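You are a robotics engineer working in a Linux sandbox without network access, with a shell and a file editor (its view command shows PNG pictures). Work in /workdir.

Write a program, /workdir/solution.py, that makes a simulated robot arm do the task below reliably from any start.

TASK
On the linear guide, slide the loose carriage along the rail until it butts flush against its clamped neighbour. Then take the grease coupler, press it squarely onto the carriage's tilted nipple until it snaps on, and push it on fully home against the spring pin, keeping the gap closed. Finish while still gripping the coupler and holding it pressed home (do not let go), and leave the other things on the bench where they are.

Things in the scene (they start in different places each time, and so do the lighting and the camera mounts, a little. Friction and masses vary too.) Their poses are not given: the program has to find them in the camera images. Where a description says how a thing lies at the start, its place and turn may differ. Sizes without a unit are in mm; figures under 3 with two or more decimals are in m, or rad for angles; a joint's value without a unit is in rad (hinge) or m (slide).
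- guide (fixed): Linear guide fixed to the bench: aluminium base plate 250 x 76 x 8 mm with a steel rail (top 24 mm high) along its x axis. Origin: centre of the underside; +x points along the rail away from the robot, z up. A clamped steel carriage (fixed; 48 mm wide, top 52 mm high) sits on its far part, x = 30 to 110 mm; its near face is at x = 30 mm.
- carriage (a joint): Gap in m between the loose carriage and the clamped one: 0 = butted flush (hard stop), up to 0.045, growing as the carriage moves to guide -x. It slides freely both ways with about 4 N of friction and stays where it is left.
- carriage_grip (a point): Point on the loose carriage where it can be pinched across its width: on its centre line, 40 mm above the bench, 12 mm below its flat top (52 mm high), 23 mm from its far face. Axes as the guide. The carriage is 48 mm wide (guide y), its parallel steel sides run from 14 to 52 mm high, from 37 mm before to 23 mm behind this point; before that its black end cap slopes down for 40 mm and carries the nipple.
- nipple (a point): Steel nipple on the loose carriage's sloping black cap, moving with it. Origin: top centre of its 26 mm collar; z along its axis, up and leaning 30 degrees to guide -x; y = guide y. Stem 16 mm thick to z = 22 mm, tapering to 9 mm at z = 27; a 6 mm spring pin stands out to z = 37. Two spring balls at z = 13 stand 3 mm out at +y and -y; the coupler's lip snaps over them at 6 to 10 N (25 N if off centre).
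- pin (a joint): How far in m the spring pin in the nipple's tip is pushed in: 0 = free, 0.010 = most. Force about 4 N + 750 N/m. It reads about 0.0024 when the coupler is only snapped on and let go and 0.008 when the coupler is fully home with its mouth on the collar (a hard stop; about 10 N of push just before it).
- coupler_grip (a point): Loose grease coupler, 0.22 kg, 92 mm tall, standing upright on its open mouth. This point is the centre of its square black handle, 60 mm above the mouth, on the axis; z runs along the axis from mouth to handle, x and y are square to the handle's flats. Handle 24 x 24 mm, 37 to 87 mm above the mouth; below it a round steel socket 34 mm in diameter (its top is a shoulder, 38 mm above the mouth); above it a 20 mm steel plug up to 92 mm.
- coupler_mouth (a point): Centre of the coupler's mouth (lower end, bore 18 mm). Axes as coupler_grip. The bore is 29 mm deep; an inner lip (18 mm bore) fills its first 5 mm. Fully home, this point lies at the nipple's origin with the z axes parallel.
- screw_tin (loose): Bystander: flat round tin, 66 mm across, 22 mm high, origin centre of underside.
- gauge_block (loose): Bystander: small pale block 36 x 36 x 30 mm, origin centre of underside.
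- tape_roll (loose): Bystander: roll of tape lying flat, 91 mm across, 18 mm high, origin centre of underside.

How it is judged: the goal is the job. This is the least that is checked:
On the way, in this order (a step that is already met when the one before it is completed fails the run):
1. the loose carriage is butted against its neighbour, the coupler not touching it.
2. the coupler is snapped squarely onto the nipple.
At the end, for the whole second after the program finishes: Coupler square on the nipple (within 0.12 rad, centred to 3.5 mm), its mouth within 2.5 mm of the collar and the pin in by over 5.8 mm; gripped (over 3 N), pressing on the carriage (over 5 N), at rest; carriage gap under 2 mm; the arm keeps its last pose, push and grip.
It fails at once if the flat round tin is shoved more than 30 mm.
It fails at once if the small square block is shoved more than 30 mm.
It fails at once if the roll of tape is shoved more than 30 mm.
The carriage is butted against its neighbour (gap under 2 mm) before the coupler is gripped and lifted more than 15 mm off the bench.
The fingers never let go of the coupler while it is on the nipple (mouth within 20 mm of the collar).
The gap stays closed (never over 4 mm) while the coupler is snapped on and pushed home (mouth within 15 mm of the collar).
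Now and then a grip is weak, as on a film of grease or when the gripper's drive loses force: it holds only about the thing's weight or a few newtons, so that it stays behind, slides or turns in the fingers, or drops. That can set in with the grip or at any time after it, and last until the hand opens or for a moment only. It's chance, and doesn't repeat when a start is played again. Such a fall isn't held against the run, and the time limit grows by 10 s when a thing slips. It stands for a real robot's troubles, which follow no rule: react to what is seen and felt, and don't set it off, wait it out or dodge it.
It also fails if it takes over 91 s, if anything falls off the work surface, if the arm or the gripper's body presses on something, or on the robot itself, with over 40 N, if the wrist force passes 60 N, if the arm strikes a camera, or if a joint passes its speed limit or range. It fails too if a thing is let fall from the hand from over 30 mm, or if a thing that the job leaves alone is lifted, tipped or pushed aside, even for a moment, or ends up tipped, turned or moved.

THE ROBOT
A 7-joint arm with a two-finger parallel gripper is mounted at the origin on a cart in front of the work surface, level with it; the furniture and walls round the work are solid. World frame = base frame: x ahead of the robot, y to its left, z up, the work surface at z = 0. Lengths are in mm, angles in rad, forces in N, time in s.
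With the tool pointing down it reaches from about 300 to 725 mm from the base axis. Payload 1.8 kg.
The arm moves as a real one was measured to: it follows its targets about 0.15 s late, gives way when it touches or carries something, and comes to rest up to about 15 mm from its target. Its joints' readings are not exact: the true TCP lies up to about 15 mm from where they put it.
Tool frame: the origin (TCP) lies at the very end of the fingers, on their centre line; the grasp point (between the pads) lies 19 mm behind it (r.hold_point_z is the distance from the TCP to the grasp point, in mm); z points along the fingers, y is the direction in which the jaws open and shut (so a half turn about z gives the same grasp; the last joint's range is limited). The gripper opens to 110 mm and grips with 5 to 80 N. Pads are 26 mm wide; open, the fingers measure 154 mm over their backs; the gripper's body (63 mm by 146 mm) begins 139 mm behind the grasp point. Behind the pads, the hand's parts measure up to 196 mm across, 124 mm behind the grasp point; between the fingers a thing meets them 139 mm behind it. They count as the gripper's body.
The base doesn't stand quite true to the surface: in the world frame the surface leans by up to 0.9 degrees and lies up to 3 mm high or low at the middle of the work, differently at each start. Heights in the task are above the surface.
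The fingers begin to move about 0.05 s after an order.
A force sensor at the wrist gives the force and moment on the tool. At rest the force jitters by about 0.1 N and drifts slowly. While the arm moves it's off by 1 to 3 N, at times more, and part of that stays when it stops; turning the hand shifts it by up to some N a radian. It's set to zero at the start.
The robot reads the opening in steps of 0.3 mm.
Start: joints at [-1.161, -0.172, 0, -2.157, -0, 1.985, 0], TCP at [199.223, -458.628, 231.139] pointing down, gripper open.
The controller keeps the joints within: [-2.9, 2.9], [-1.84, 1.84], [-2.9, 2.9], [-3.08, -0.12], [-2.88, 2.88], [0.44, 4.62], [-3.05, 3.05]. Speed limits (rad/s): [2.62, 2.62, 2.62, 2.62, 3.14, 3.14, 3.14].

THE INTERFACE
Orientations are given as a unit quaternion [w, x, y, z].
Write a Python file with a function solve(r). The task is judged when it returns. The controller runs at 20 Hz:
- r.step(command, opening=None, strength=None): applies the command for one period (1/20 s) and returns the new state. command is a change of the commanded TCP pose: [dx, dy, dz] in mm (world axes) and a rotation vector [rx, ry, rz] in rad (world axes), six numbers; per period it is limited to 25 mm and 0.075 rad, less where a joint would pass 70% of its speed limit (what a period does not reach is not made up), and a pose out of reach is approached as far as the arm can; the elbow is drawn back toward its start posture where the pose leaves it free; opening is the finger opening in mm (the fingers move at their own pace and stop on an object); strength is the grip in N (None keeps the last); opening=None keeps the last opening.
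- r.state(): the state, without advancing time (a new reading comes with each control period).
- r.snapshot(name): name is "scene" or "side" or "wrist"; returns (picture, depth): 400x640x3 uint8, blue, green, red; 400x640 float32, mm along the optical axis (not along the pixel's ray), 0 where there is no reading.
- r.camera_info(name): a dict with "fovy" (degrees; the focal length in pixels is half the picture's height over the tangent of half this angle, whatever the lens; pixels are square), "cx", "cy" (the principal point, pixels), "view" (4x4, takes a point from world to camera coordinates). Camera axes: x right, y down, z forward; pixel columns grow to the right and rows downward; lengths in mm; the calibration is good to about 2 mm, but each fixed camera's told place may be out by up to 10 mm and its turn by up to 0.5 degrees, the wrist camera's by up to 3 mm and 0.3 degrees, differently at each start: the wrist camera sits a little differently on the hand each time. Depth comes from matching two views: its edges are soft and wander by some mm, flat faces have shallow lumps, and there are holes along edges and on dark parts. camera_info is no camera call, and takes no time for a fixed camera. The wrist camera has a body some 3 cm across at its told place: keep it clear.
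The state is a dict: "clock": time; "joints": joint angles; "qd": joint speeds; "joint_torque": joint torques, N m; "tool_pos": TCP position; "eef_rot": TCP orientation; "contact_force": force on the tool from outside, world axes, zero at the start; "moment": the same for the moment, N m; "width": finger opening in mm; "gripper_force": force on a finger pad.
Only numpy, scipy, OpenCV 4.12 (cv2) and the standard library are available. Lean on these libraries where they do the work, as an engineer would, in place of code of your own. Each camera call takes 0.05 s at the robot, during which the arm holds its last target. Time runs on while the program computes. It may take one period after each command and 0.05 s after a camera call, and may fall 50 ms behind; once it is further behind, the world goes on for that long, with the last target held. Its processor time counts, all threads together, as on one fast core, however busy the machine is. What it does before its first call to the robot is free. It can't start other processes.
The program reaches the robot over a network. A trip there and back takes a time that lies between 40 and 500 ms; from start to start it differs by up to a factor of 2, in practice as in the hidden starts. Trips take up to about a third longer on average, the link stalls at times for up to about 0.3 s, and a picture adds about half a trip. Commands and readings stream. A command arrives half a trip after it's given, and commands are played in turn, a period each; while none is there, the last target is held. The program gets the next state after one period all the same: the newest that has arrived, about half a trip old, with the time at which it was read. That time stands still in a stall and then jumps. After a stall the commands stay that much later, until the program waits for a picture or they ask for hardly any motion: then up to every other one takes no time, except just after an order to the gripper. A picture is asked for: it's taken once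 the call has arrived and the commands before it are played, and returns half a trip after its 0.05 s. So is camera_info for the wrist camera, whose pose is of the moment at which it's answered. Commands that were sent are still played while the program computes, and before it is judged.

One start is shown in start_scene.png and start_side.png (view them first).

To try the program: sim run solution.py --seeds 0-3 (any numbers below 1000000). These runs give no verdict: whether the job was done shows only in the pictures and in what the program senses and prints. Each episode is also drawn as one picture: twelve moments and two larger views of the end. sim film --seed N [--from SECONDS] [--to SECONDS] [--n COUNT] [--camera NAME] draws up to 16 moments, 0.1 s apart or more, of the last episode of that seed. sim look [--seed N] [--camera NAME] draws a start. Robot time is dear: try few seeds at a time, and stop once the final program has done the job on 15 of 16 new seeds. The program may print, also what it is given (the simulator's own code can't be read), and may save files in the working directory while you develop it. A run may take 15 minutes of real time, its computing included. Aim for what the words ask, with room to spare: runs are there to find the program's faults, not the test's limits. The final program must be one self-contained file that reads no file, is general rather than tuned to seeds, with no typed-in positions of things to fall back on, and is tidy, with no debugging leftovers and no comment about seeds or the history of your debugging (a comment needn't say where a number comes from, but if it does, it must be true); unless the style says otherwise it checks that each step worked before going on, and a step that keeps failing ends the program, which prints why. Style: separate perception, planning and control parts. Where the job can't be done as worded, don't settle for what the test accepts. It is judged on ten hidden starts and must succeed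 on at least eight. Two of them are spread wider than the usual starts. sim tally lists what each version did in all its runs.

View /workdir/start_scene.png

View /workdir/start_side.png

```bash
cd /workdir; ls -la; sim --help; sim run --help; sim film --help; sim look --help; nproc; python3 -c "import matplotlib; print(matplotlib.__version__)"; python3 -V
```

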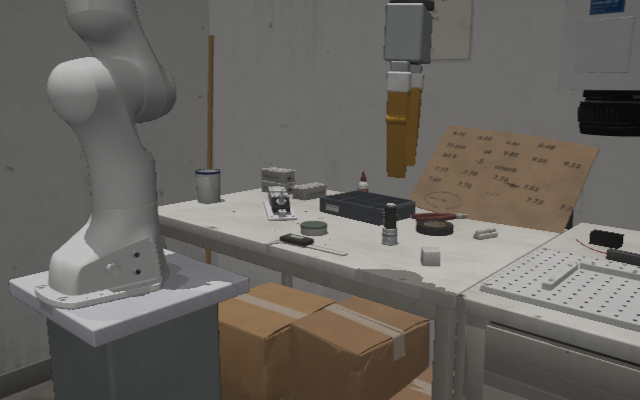

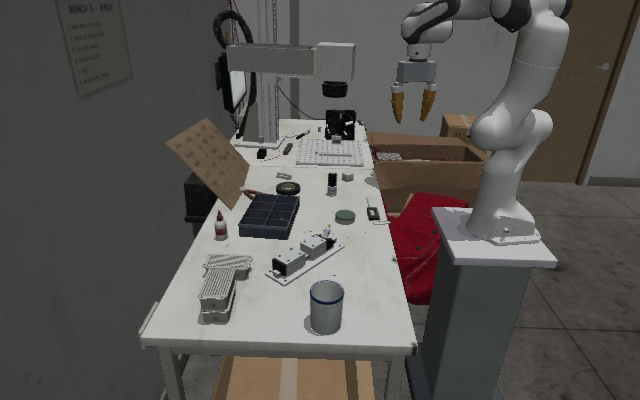

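```text
total 576
drwxr-xr-x  3 agent agent   4096 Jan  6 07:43 .
drwxr-xr-x 23 root  root    4096 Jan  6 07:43 ..
drwxr-xr-x  2 agent agent   4096 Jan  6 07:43 pics
-rw-r--r--  1 agent agent 251983 Jan  1  1970 start_scene.png
-rw-r--r--  1 agent agent 322369 Jan  1  1970 start_side.png
usage: sim [-h] {run,look,film,tally} ...

positional arguments:
  {run,look,film,tally}

options:
  -h, --help            show this help message and exit
usage: sim run [-h] [--seeds SEEDS] [--film] program

positional arguments:
  program

options:
  -h, --help     show this help message and exit
  --seeds SEEDS
  --film
usage: sim film [-h] [--seed SEED] [--from START] [--to STOP] [--n N]
                [--camera CAMERA]

options:
  -h, --help       show this help message and exit
  --seed SEED
  --from START
  --to STOP
  --n N
  --camera CAMERA
usage: sim look [-h] [--seed SEED] [--camera CAMERA]

options:
  -h, --help       show this help message and exit
  --seed SEED
  --camera CAMERA
4
Python 3.13.15
Traceback (most recent call last):
  File "<string>", line 1, in <module>
    import matplotlib; print(matplotlib.__version__)
    ^^^^^^^^^^^^^^^^^
ModuleNotFoundError: No module named 'matplotlib'
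```

```bash
cd /workdir; for s in 0 1 2 3 4 5; do sim look --seed $s; done; sim look --seed 0 --camera wrist; ls pics; sim tally
```

```text
picture: /workdir/pics/look_1.png
picture: /workdir/pics/look_2.png
picture: /workdir/pics/look_3.png
picture: /workdir/pics/look_4.png
picture: /workdir/pics/look_5.png
picture: /workdir/pics/look_6.png
picture: /workdir/pics/look_7.png
look_1.png
look_2.png
look_3.png
look_4.png
look_5.png
look_6.png
look_7.png
no runs yet
```

```bash
cd /workdir; python3 -c "
import cv2,numpy as np
I=[cv2.imread(f'pics/look_{i}.png') for i in range(1,8)]
print([i.shape for i in I])
cv2.imwrite('m.png',np.vstack([np.hstack(I[0:2]),np.hstack(I[2:4]),np.hstack(I[4:6])]))"
```

View /workdir/m.png

View /workdir/pics/look_7.png

```text
[(400, 640, 3), (400, 640, 3), (400, 640, 3), (400, 640, 3), (400, 640, 3), (400, 640, 3), (400, 640, 3)]
```

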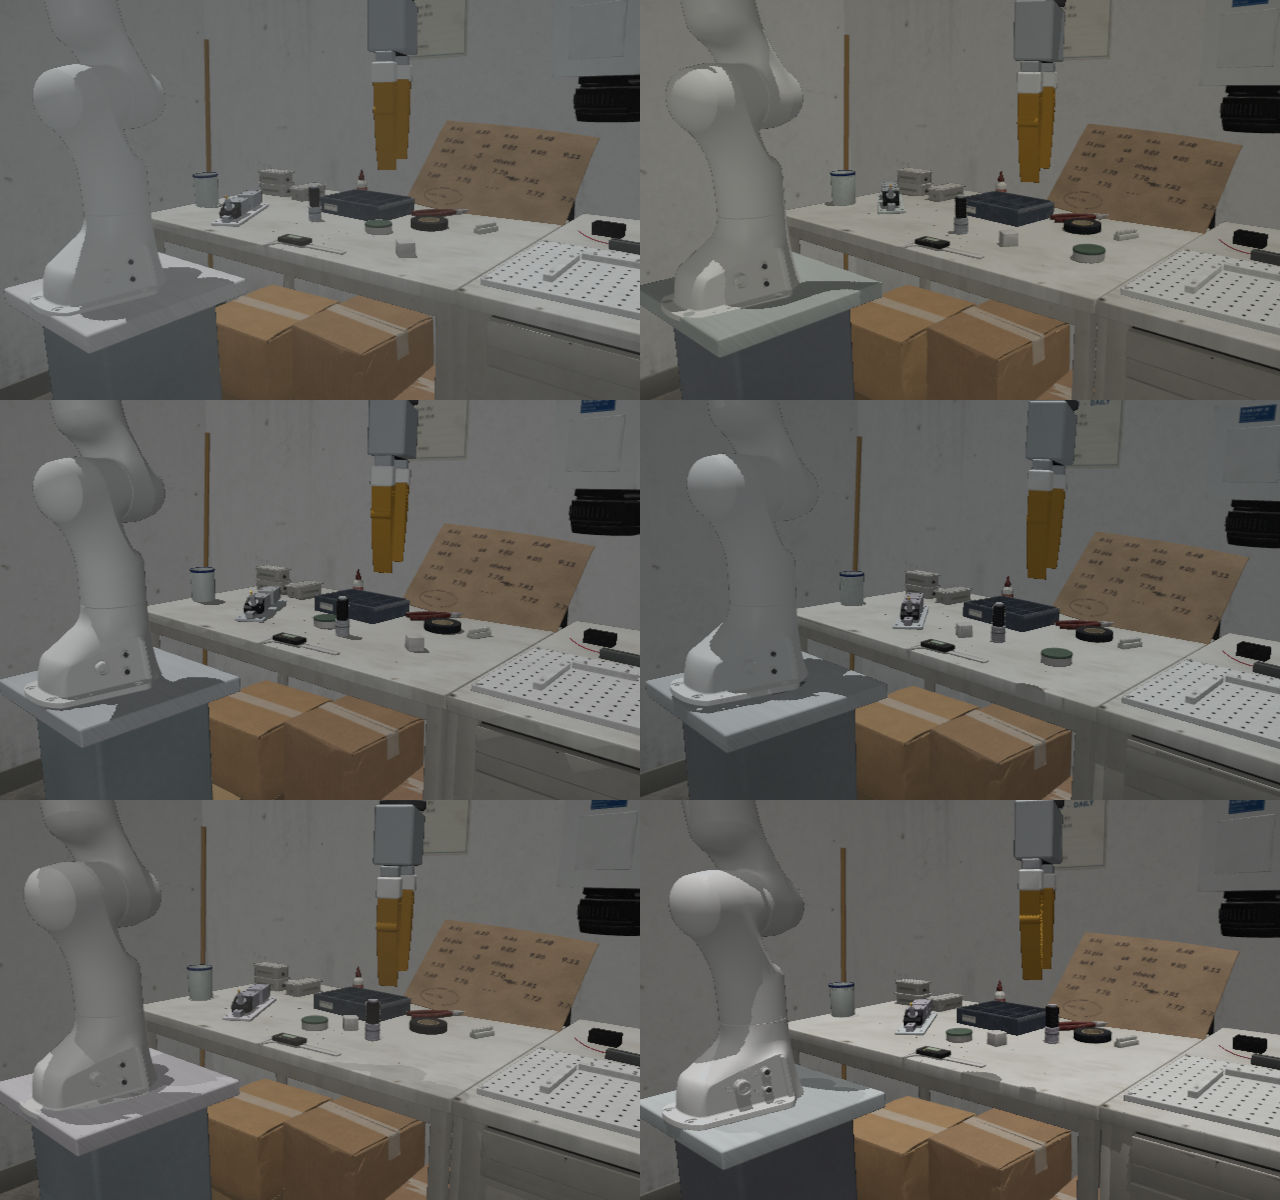

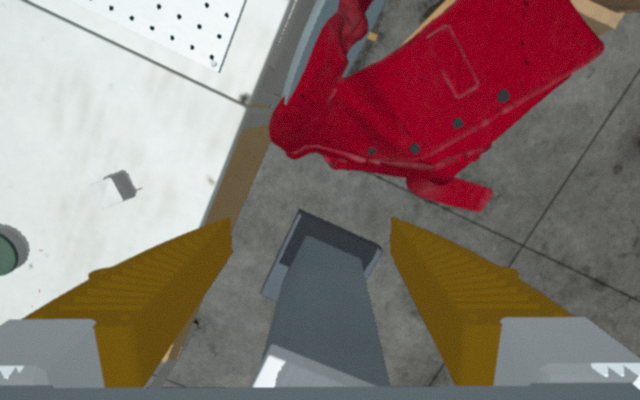

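```bash
cd /workdir; mkdir -p data; cat > p0.py <<'E'
import numpy as np,pickle,time
def solve(r):
    d={}
    print(r.state(), r.hold_point_z, [a for a in dir(r) if a[0]!='_'])
    for n in ['scene','side','wrist']:
        d[n]=(r.snapshot(n),r.camera_info(n)); print(n,d[n][1],r.state()['clock'])
    d['s']=r.state()
    pickle.dump(d,open('data/p0_%d.pkl'%(time.time()*1000),'wb'))
E
sim run p0.py --seeds 0-1; ls data
```

```text
seed 0: ran (2.89 s)
  peaks (forces smoothed over 0.04 s; joint_speed as a share of its limit): {'wrist_N': 0.06, 'joint_speed': 0.0}
  printed:
    {'clock': 0.0, 'joints': array([-1.16100378e+00, -1.67635507e-01,  7.24529813e-06, -2.15605107e+00,
           -4.10502916e-07,  1.98539704e+00,  7.20016053e-06]), 'qd': array([-4.00785146e-03, -1.69901944e-03, -2.76074246e-03, -3.58722301e-05,
            1.80488904e-03,  6.00864713e-03,  7.16116506e-04]), 'joint_torque': array([-1.21761518e-01, -2.78040225e+01, -2.25003768e-01,  2.56049852e+01,
            7.42649169e-01,  2.72095544e+00, -1.92659685e-02]), 'tool_pos': array([ 199.22272207, -458.62375411,  229.43642789]), 'eef_rot': array([-8.27074149e-04,  8.36186575e-01, -5.48443009e-01, -1.26246704e-03]), 'contact_force': array([0., 0., 0.]), 'moment': array([-0.00446219, -0.00288631, -0.00671185]), 'gripper_force': 0.0, 'width': 110.432} 18.9 ['Unreachable', 'camera_info', 'hold_point_z', 'snapshot', 'state', 'step']
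    scene {'fovy': 40.38477206967787, 'cx': 330.9677960912406, 'cy': 198.60619082711736, 'view': array([[ 6.44438986e-01, -7.63527989e-01, -4.15138991e-02,
            -3.78344696e+02],
           [-1.71587560e-01, -9.14914190e-02, -9.80911326e-01,
             1.64869282e+02],
           [ 7.45155086e-01,  6.39260769e-01, -1.89972542e-01,
             9.94379330e+02],
           [ 0.00000000e+00,  0.00000000e+00,  0.00000000e+00,
             1.00000000e+00]])} 0.2667
    side {'fovy': 51.864198203447984, 'cx': 322.3426404225557, 'cy': 199.56016788565938, 'view': array([[-9.99848445e-01, -1.49905045e-02, -8.85276621e-03,
             5.37285013e+02],
           [ 1.00385103e-03,  4.58016927e-01, -8.88942904e-01,
             8.32725098e+01],
           [ 1.73804194e-02, -8.88817067e-01, -4.57932465e-01,
             1.31841777e+03],
           [ 0.00000000e+00,  0.00000000e+00,  0.00000000e+00,
             1.00000000e+00]])} 0.7583
    wrist {'fovy': 61.64660639749487, 'cx': 323.5187547195056, 'cy': 197.60704312132407, 'view': array([[-9.17464476e-01, -3.97817715e-01,  4.85728815e-06,
            -9.76972543e+00],
           [-3.86380729e-01,  8.91090908e-01,  2.38048158e-01,
             4.54808262e+02],
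           [-9.47041028e-02,  2.18398852e-01, -9.71253352e-01,
             5.75579764e+02],
           [ 0.00000000e+00,  0.00000000e+00,  0.00000000e+00,
             1.00000000e+00]])} 1.4667
seed 1: ran (3.11 s)
  peaks (forces smoothed over 0.04 s; joint_speed as a share of its limit): {'wrist_N': 0.07, 'joint_speed': 0.0}
  printed:
    {'clock': 0.0, 'joints': array([-1.16100367e+00, -1.67639670e-01, -3.21666843e-05, -2.15605826e+00,
            1.04002636e-06,  1.98540578e+00, -1.84406621e-06]), 'qd': array([-0.00354259,  0.00020926,  0.00386553,  0.00357944,  0.00250096,
            0.00301644,  0.00122187]), 'joint_torque': array([ 2.96554450e-01, -2.78616496e+01,  2.75142354e-01,  2.56310949e+01,
            8.06205896e-01,  2.72564958e+00, -2.07567081e-02]), 'tool_pos': array([ 199.20610621, -458.63140304,  229.43588052]), 'eef_rot': array([-8.28840218e-04,  8.36178272e-01, -5.48455675e-01, -1.25788923e-03]), 'contact_force': array([0., 0., 0.]), 'moment': array([ 0.00662332, -0.01515385,  0.00448342]), 'gripper_force': 0.0, 'width': 110.432} 18.9 ['Unreachable', 'camera_info', 'hold_point_z', 'snapshot', 'state', 'step']
    scene {'fovy': 40.38477206967787, 'cx': 330.9677960912406, 'cy': 198.60619082711736, 'view': array([[ 6.48618488e-01, -7.61015367e-01, -1.22339086e-02,
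            -3.80793785e+02],
           [-1.65067773e-01, -1.24960894e-01, -9.78333995e-01,
             1.58915875e+02],
           [ 7.42998444e-01,  6.36584941e-01, -2.06671058e-01,
             9.69026797e+02],
           [ 0.00000000e+00,  0.00000000e+00,  0.00000000e+00,
             1.00000000e+00]])} 0.325
    side {'fovy': 51.864198203447984, 'cx': 322.3426404225557, 'cy': 199.56016788565938, 'view': array([[-9.99974337e-01,  2.08886279e-03,  6.85292755e-03,
             5.33170486e+02],
           [-5.10263823e-03,  4.63775267e-01, -8.85938183e-01,
             8.19607161e+01],
           [-5.02882161e-03, -8.85950415e-01, -4.63752706e-01,
             1.34508105e+03],
           [ 0.00000000e+00,  0.00000000e+00,  0.00000000e+00,
             1.00000000e+00]])} 0.825
    wrist {'fovy': 61.64660639749487, 'cx': 323.5187547195056, 'cy': 197.60704312132407, 'view': array([[-9.17479315e-01, -3.97783491e-01, -5.11357866e-07,
            -9.76882932e+00],
           [-3.86348878e-01,  8.91105313e-01,  2.38045931e-01,
             4.54807258e+02],
           [-9.46902858e-02,  2.18402415e-01, -9.71253898e-01,
             5.75579707e+02],
           [ 0.00000000e+00,  0.00000000e+00,  0.00000000e+00,
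             1.00000000e+00]])} 1.6667
2 run
p0_1799221532046.pkl
p0_1799221532068.pkl
```

```bash
cd /workdir; cat > v.py <<'E'
import numpy as np,pickle,cv2,glob
from scipy.spatial.transform import Rotation as Rot
np.set_printoptions(precision=3,suppress=True,linewidth=150)
def cloud(dep,ci):
    f=200/np.tan(np.radians(ci['fovy'])/2)
    v,u=np.mgrid[:400,:640]
    P=np.stack([(u-ci['cx'])/f*dep,(v-ci['cy'])/f*dep,dep],-1)
    T=np.linalg.inv(ci['view']); return P@T[:3,:3].T+T[:3,3]
def top(P,col,ok,x0=200,x1=900,y0=-600,y1=600,s=2,zr=(-10,100)):
    P=P[ok];col=col[ok]; m=(P[:,2]<200)&(P[:,2]>-30);P=P[m];col=col[m]
    o=np.argsort(P[:,2]);P=P[o];col=col[o]
    H,W=int((x1-x0)/s),int((y1-y0)/s)
    i=((x1-P[:,0])/s).astype(int);j=((y1-P[:,1])/s).astype(int);m=(i>=0)&(i<H)&(j>=0)&(j<W)
    a=np.zeros((H,W,3),np.uint8);b=a.copy();a[i[m],j[m]]=col[m]
    c=cv2.applyColorMap(np.clip((P[:,2]-zr[0])/(zr[1]-zr[0])*255,0,255).astype(np.uint8)[:,None],cv2.COLORMAP_TURBO)[:,0]
    b[i[m],j[m]]=c[m];return np.hstack([a,b])
def zimg(P,dep,zr=(-10,100)):
    c=cv2.applyColorMap(np.clip((P[...,2]-zr[0])/(zr[1]-zr[0])*255,0,255).astype(np.uint8),cv2.COLORMAP_TURBO);c[dep==0]=0;return c
E
python3 -c "
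from v import *
d=pickle.load(open(sorted(glob.glob('data/p0*'))[0],'rb'))
o=[];o2=[]
for n in ['scene','side','wrist']:
    (im,dep),ci=d[n];P=cloud(dep,ci);print(np.linalg.inv(ci['view'])[:3,3])
    if n!='wrist':o.append(top(P,im,dep>0))
    o2.append(np.hstack([im,zimg(P,dep,(-10,100) if n!='wrist' else (200,400))]))
cv2.imwrite('m.png',np.vstack(o));cv2.imwrite('m2.png',np.vstack(o2))
s=d['s'];T=np.eye(4);T[:3,:3]=Rot.from_quat(s['eef_rot'],scalar_first=True).as_matrix();T[:3,3]=s['tool_pos'];print(T);print(np.linalg.inv(T)@np.linalg.inv(d['wrist'][1]['view']))
"
```

View /workdir/m.png

View /workdir/m2.png

```text
[-468.857 -909.46   334.92 ]
[ 514.205 1141.746  682.527]
[ 221.276 -534.868  450.768]
[[   0.398   -0.917   -0.001  199.224]
 [  -0.917   -0.398    0.003 -458.622]
 [  -0.003   -0.      -1.     229.433]
 [   0.       0.       0.       1.   ]]
[[  -0.001   -0.972   -0.235   78.05 ]
 [   1.      -0.001   -0.      10.152]
 [  -0.      -0.235    0.972 -221.571]
 [   0.       0.       0.       1.   ]]
```

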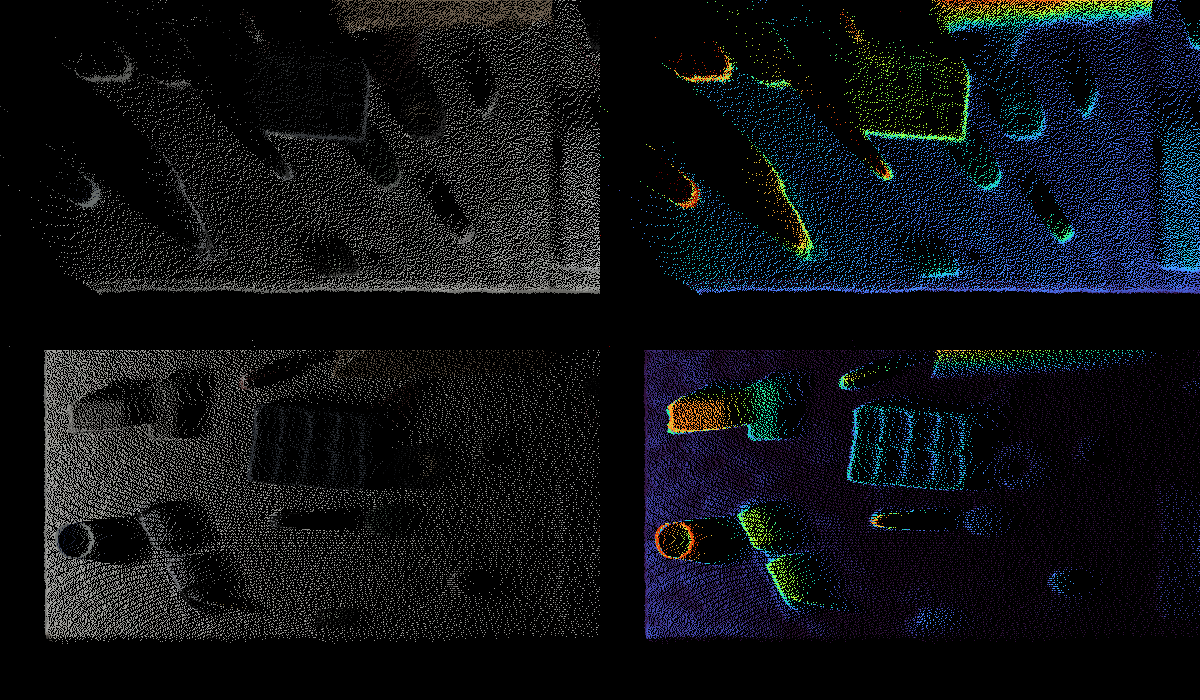

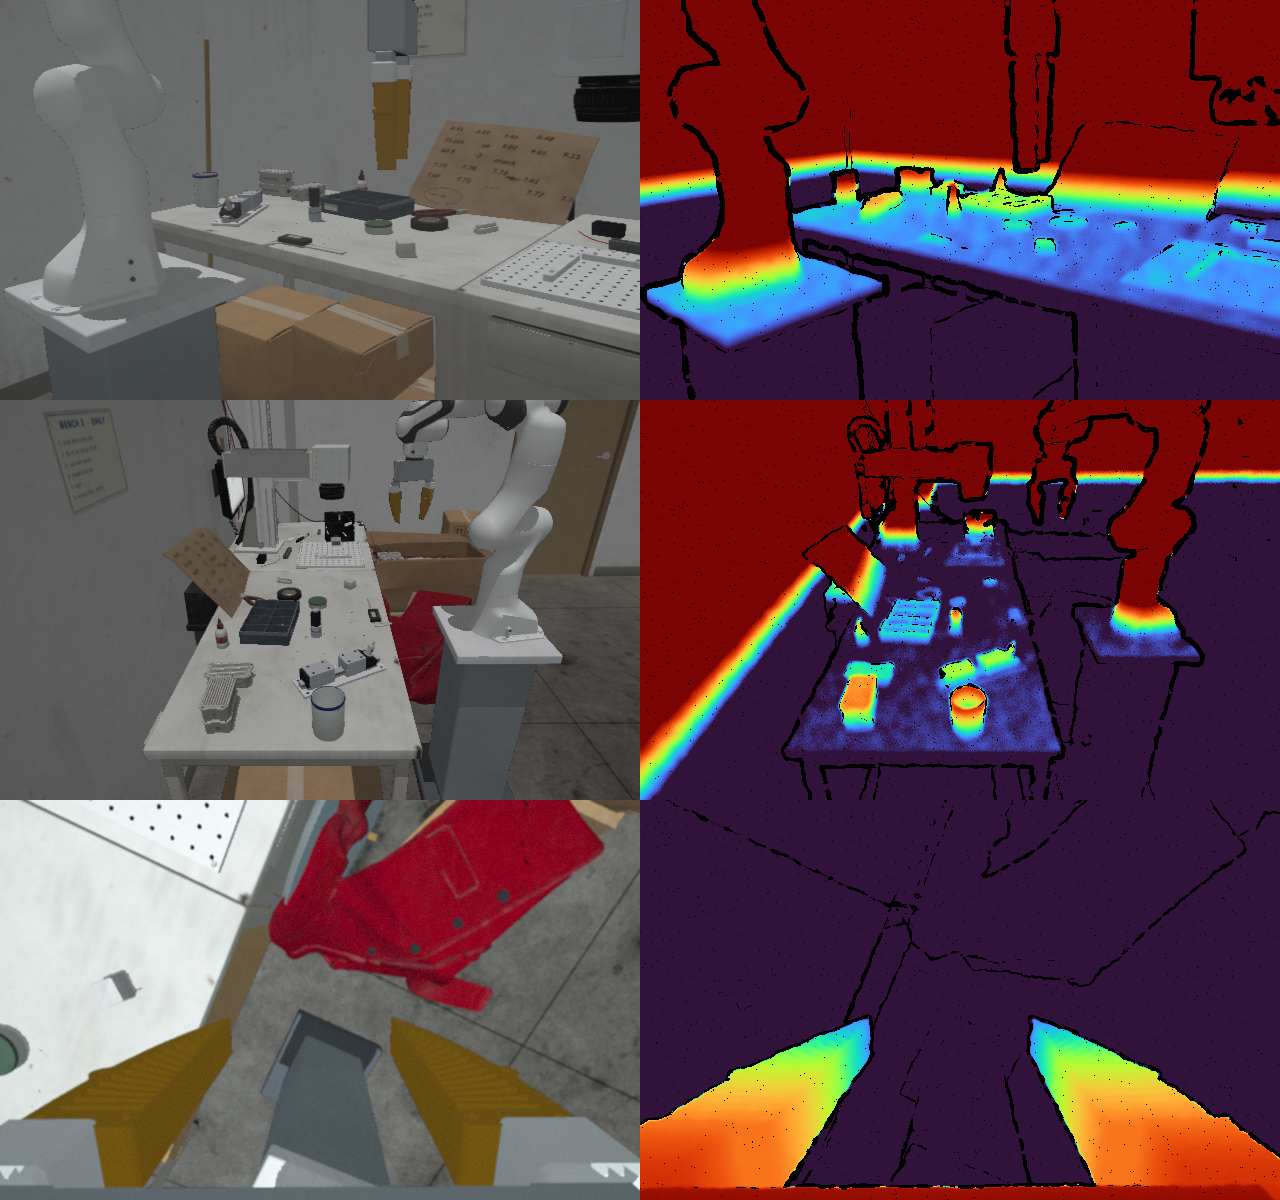

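```bash
cd /workdir; cat > p1.py <<'E'
import numpy as np,pickle,time
from scipy.spatial.transform import Rotation as Rot
def toolR(yaw,tilt):
    return (Rot.from_euler('z',yaw)*Rot.from_euler('y',-tilt)*Rot.from_euler('x',np.pi))
def solve(r):
    s=r.state(); C={'p':s['tool_pos'].copy(),'R':Rot.from_quat(s['eef_rot'],scalar_first=True)}
    log=[];shots=[]
    def step(p,R,**k):
        s=r.step(np.r_[p-C['p'],(R*C['R'].inv()).as_rotvec()],**k);C['p']=p;C['R']=R
        log.append((p,R.as_rotvec(),s));return s
    def move(p,R,v=250,w=0.9,hold=14,**k):
        p=np.array(p,float);p0,R0=C['p'],C['R'];rv=(R*R0.inv()).as_rotvec()
        n=int(max(np.linalg.norm(p-p0)/v,np.linalg.norm(rv)/w,0.2)*20*1.5)
        for i in range(1,n+1):
            t=i/n;t=t*t*(3-2*t);step(p0+(p-p0)*t,Rot.from_rotvec(rv*t)*R0,**k)
        for i in range(hold): s=step(p,R,**k)
        print(round(s['clock'],2),(s['tool_pos']-p).round(1),(Rot.from_quat(s['eef_rot'],scalar_first=True)*R.inv()).as_rotvec().round(3),s['joints'].round(2),s['contact_force'].round(1))
    def shot():
        shots.append((r.snapshot('wrist'),r.camera_info('wrist'),r.state()))
    move([370,40,320],toolR(0,0.3));shot()
    y=np.radians(27);e=np.array([np.cos(y),np.sin(y),0]);o=np.array([478,238,0.]);z=np.array([0,0,1.])
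    move(o-40*e+130*z,toolR(y,0.15));shot()
    nz=-0.5*e+0.866*z;N=o-80*e+45*z
    move(N+nz*130,toolR(y,np.pi/6));shot()
    move(N+nz*90,toolR(y,np.pi/6));shot()
    for d in [2*e,2*e,2*e,-2*e,-2*e,-2*e,-2*e]: move(C['p']+d,C['R'],hold=8)
    move([540,130,170],toolR(0.2,0.1));shot()
    move([555,130,120],toolR(0.2,0.0));shot()
    pickle.dump((log,shots),open('data/p1.pkl','wb'))
E
sim run p1.py --seeds 0; python3 -c "
from v import *
log,shots=pickle.load(open('data/p1.pkl','rb'))
o=[]
for (im,dep),ci,s in shots:
    P=cloud(dep,ci);o.append(np.hstack([im,zimg(P,dep)]))
cv2.imwrite('m.png',np.vstack(o[:3]));cv2.imwrite('m2.png',np.vstack(o[3:]))
"
```

View /workdir/m.png

View /workdir/m2.png

```text
seed 0: ran (21.95 s)
  peaks (forces smoothed over 0.04 s; joint_speed as a share of its limit): {'wrist_N': 6.37, 'joint_speed': 0.63}
  printed:
    3.78 [-5.6 -1.  -2.5] [-0.003  0.009  0.012] [-0.19 -0.97  0.23 -2.62  0.21  1.94 -0.09] [-3.7 -2.  -1.1]
    6.82 [-4.3 -0.7 -2.2] [ 0.002  0.012 -0.019] [ 0.21 -0.21  0.25 -2.52  0.09  2.45 -0.06] [-4.1 -2.8 -0.7]
    8.85 [14.1  7.4  4.5] [-0.022  0.042 -0.011] [ 0.22 -0.89  0.38 -3.07  0.56  2.64 -0.36] [-3.9 -2.9 -1.6]
    10.62 [ 6.9  2.3 -7.4] [-0.034  0.072 -0.012] [ 0.23 -0.65  0.4  -3.06  0.62  2.84 -0.41] [-3.7 -3.  -1.2]
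    12.06 [ 6.8  3.  -5.2] [-0.032  0.068 -0.011] [ 0.23 -0.65  0.4  -3.05  0.62  2.84 -0.41] [-3.7 -2.7 -1.4]
    12.75 [ 5.9  3.  -3.9] [-0.03   0.066 -0.01 ] [ 0.23 -0.65  0.4  -3.05  0.62  2.84 -0.41] [-4.2 -2.9 -1.1]
    13.45 [ 5.2  3.1 -2.9] [-0.029  0.064 -0.01 ] [ 0.23 -0.65  0.4  -3.05  0.62  2.84 -0.41] [-4.2 -2.5 -1.1]
    14.12 [ 7.2  4.4 -3.3] [-0.029  0.065 -0.01 ] [ 0.23 -0.64  0.4  -3.05  0.62  2.85 -0.41] [-3.8 -3.1 -1.2]
    14.84 [ 9.   5.4 -3.3] [-0.027  0.066 -0.01 ] [ 0.23 -0.64  0.4  -3.05  0.63  2.85 -0.42] [-4.1 -3.  -1.4]
    15.54 [10.7  6.4 -3.3] [-0.025  0.066 -0.01 ] [ 0.23 -0.64  0.4  -3.05  0.64  2.85 -0.42] [-4.  -2.8 -1.3]
    16.25 [11.9  7.8 -3.7] [-0.022  0.067 -0.01 ] [ 0.23 -0.64  0.4  -3.05  0.65  2.85 -0.43] [-3.9 -2.9 -1.5]
    18.04 [16.3 12.1 -5.5] [0.013 0.038 0.018] [-0.18  0.05  0.42 -2.1  -0.    2.21  0.03] [-4.1 -1.9 -0.1]
    19.79 [17.3 11.8 -8.6] [0.016 0.038 0.015] [-0.04  0.24  0.28 -1.96 -0.05  2.16  0.05] [-4.3 -2.   0.1]
seed 0 drawn, picture: /workdir/pics/film_3_0.png
1 run
```

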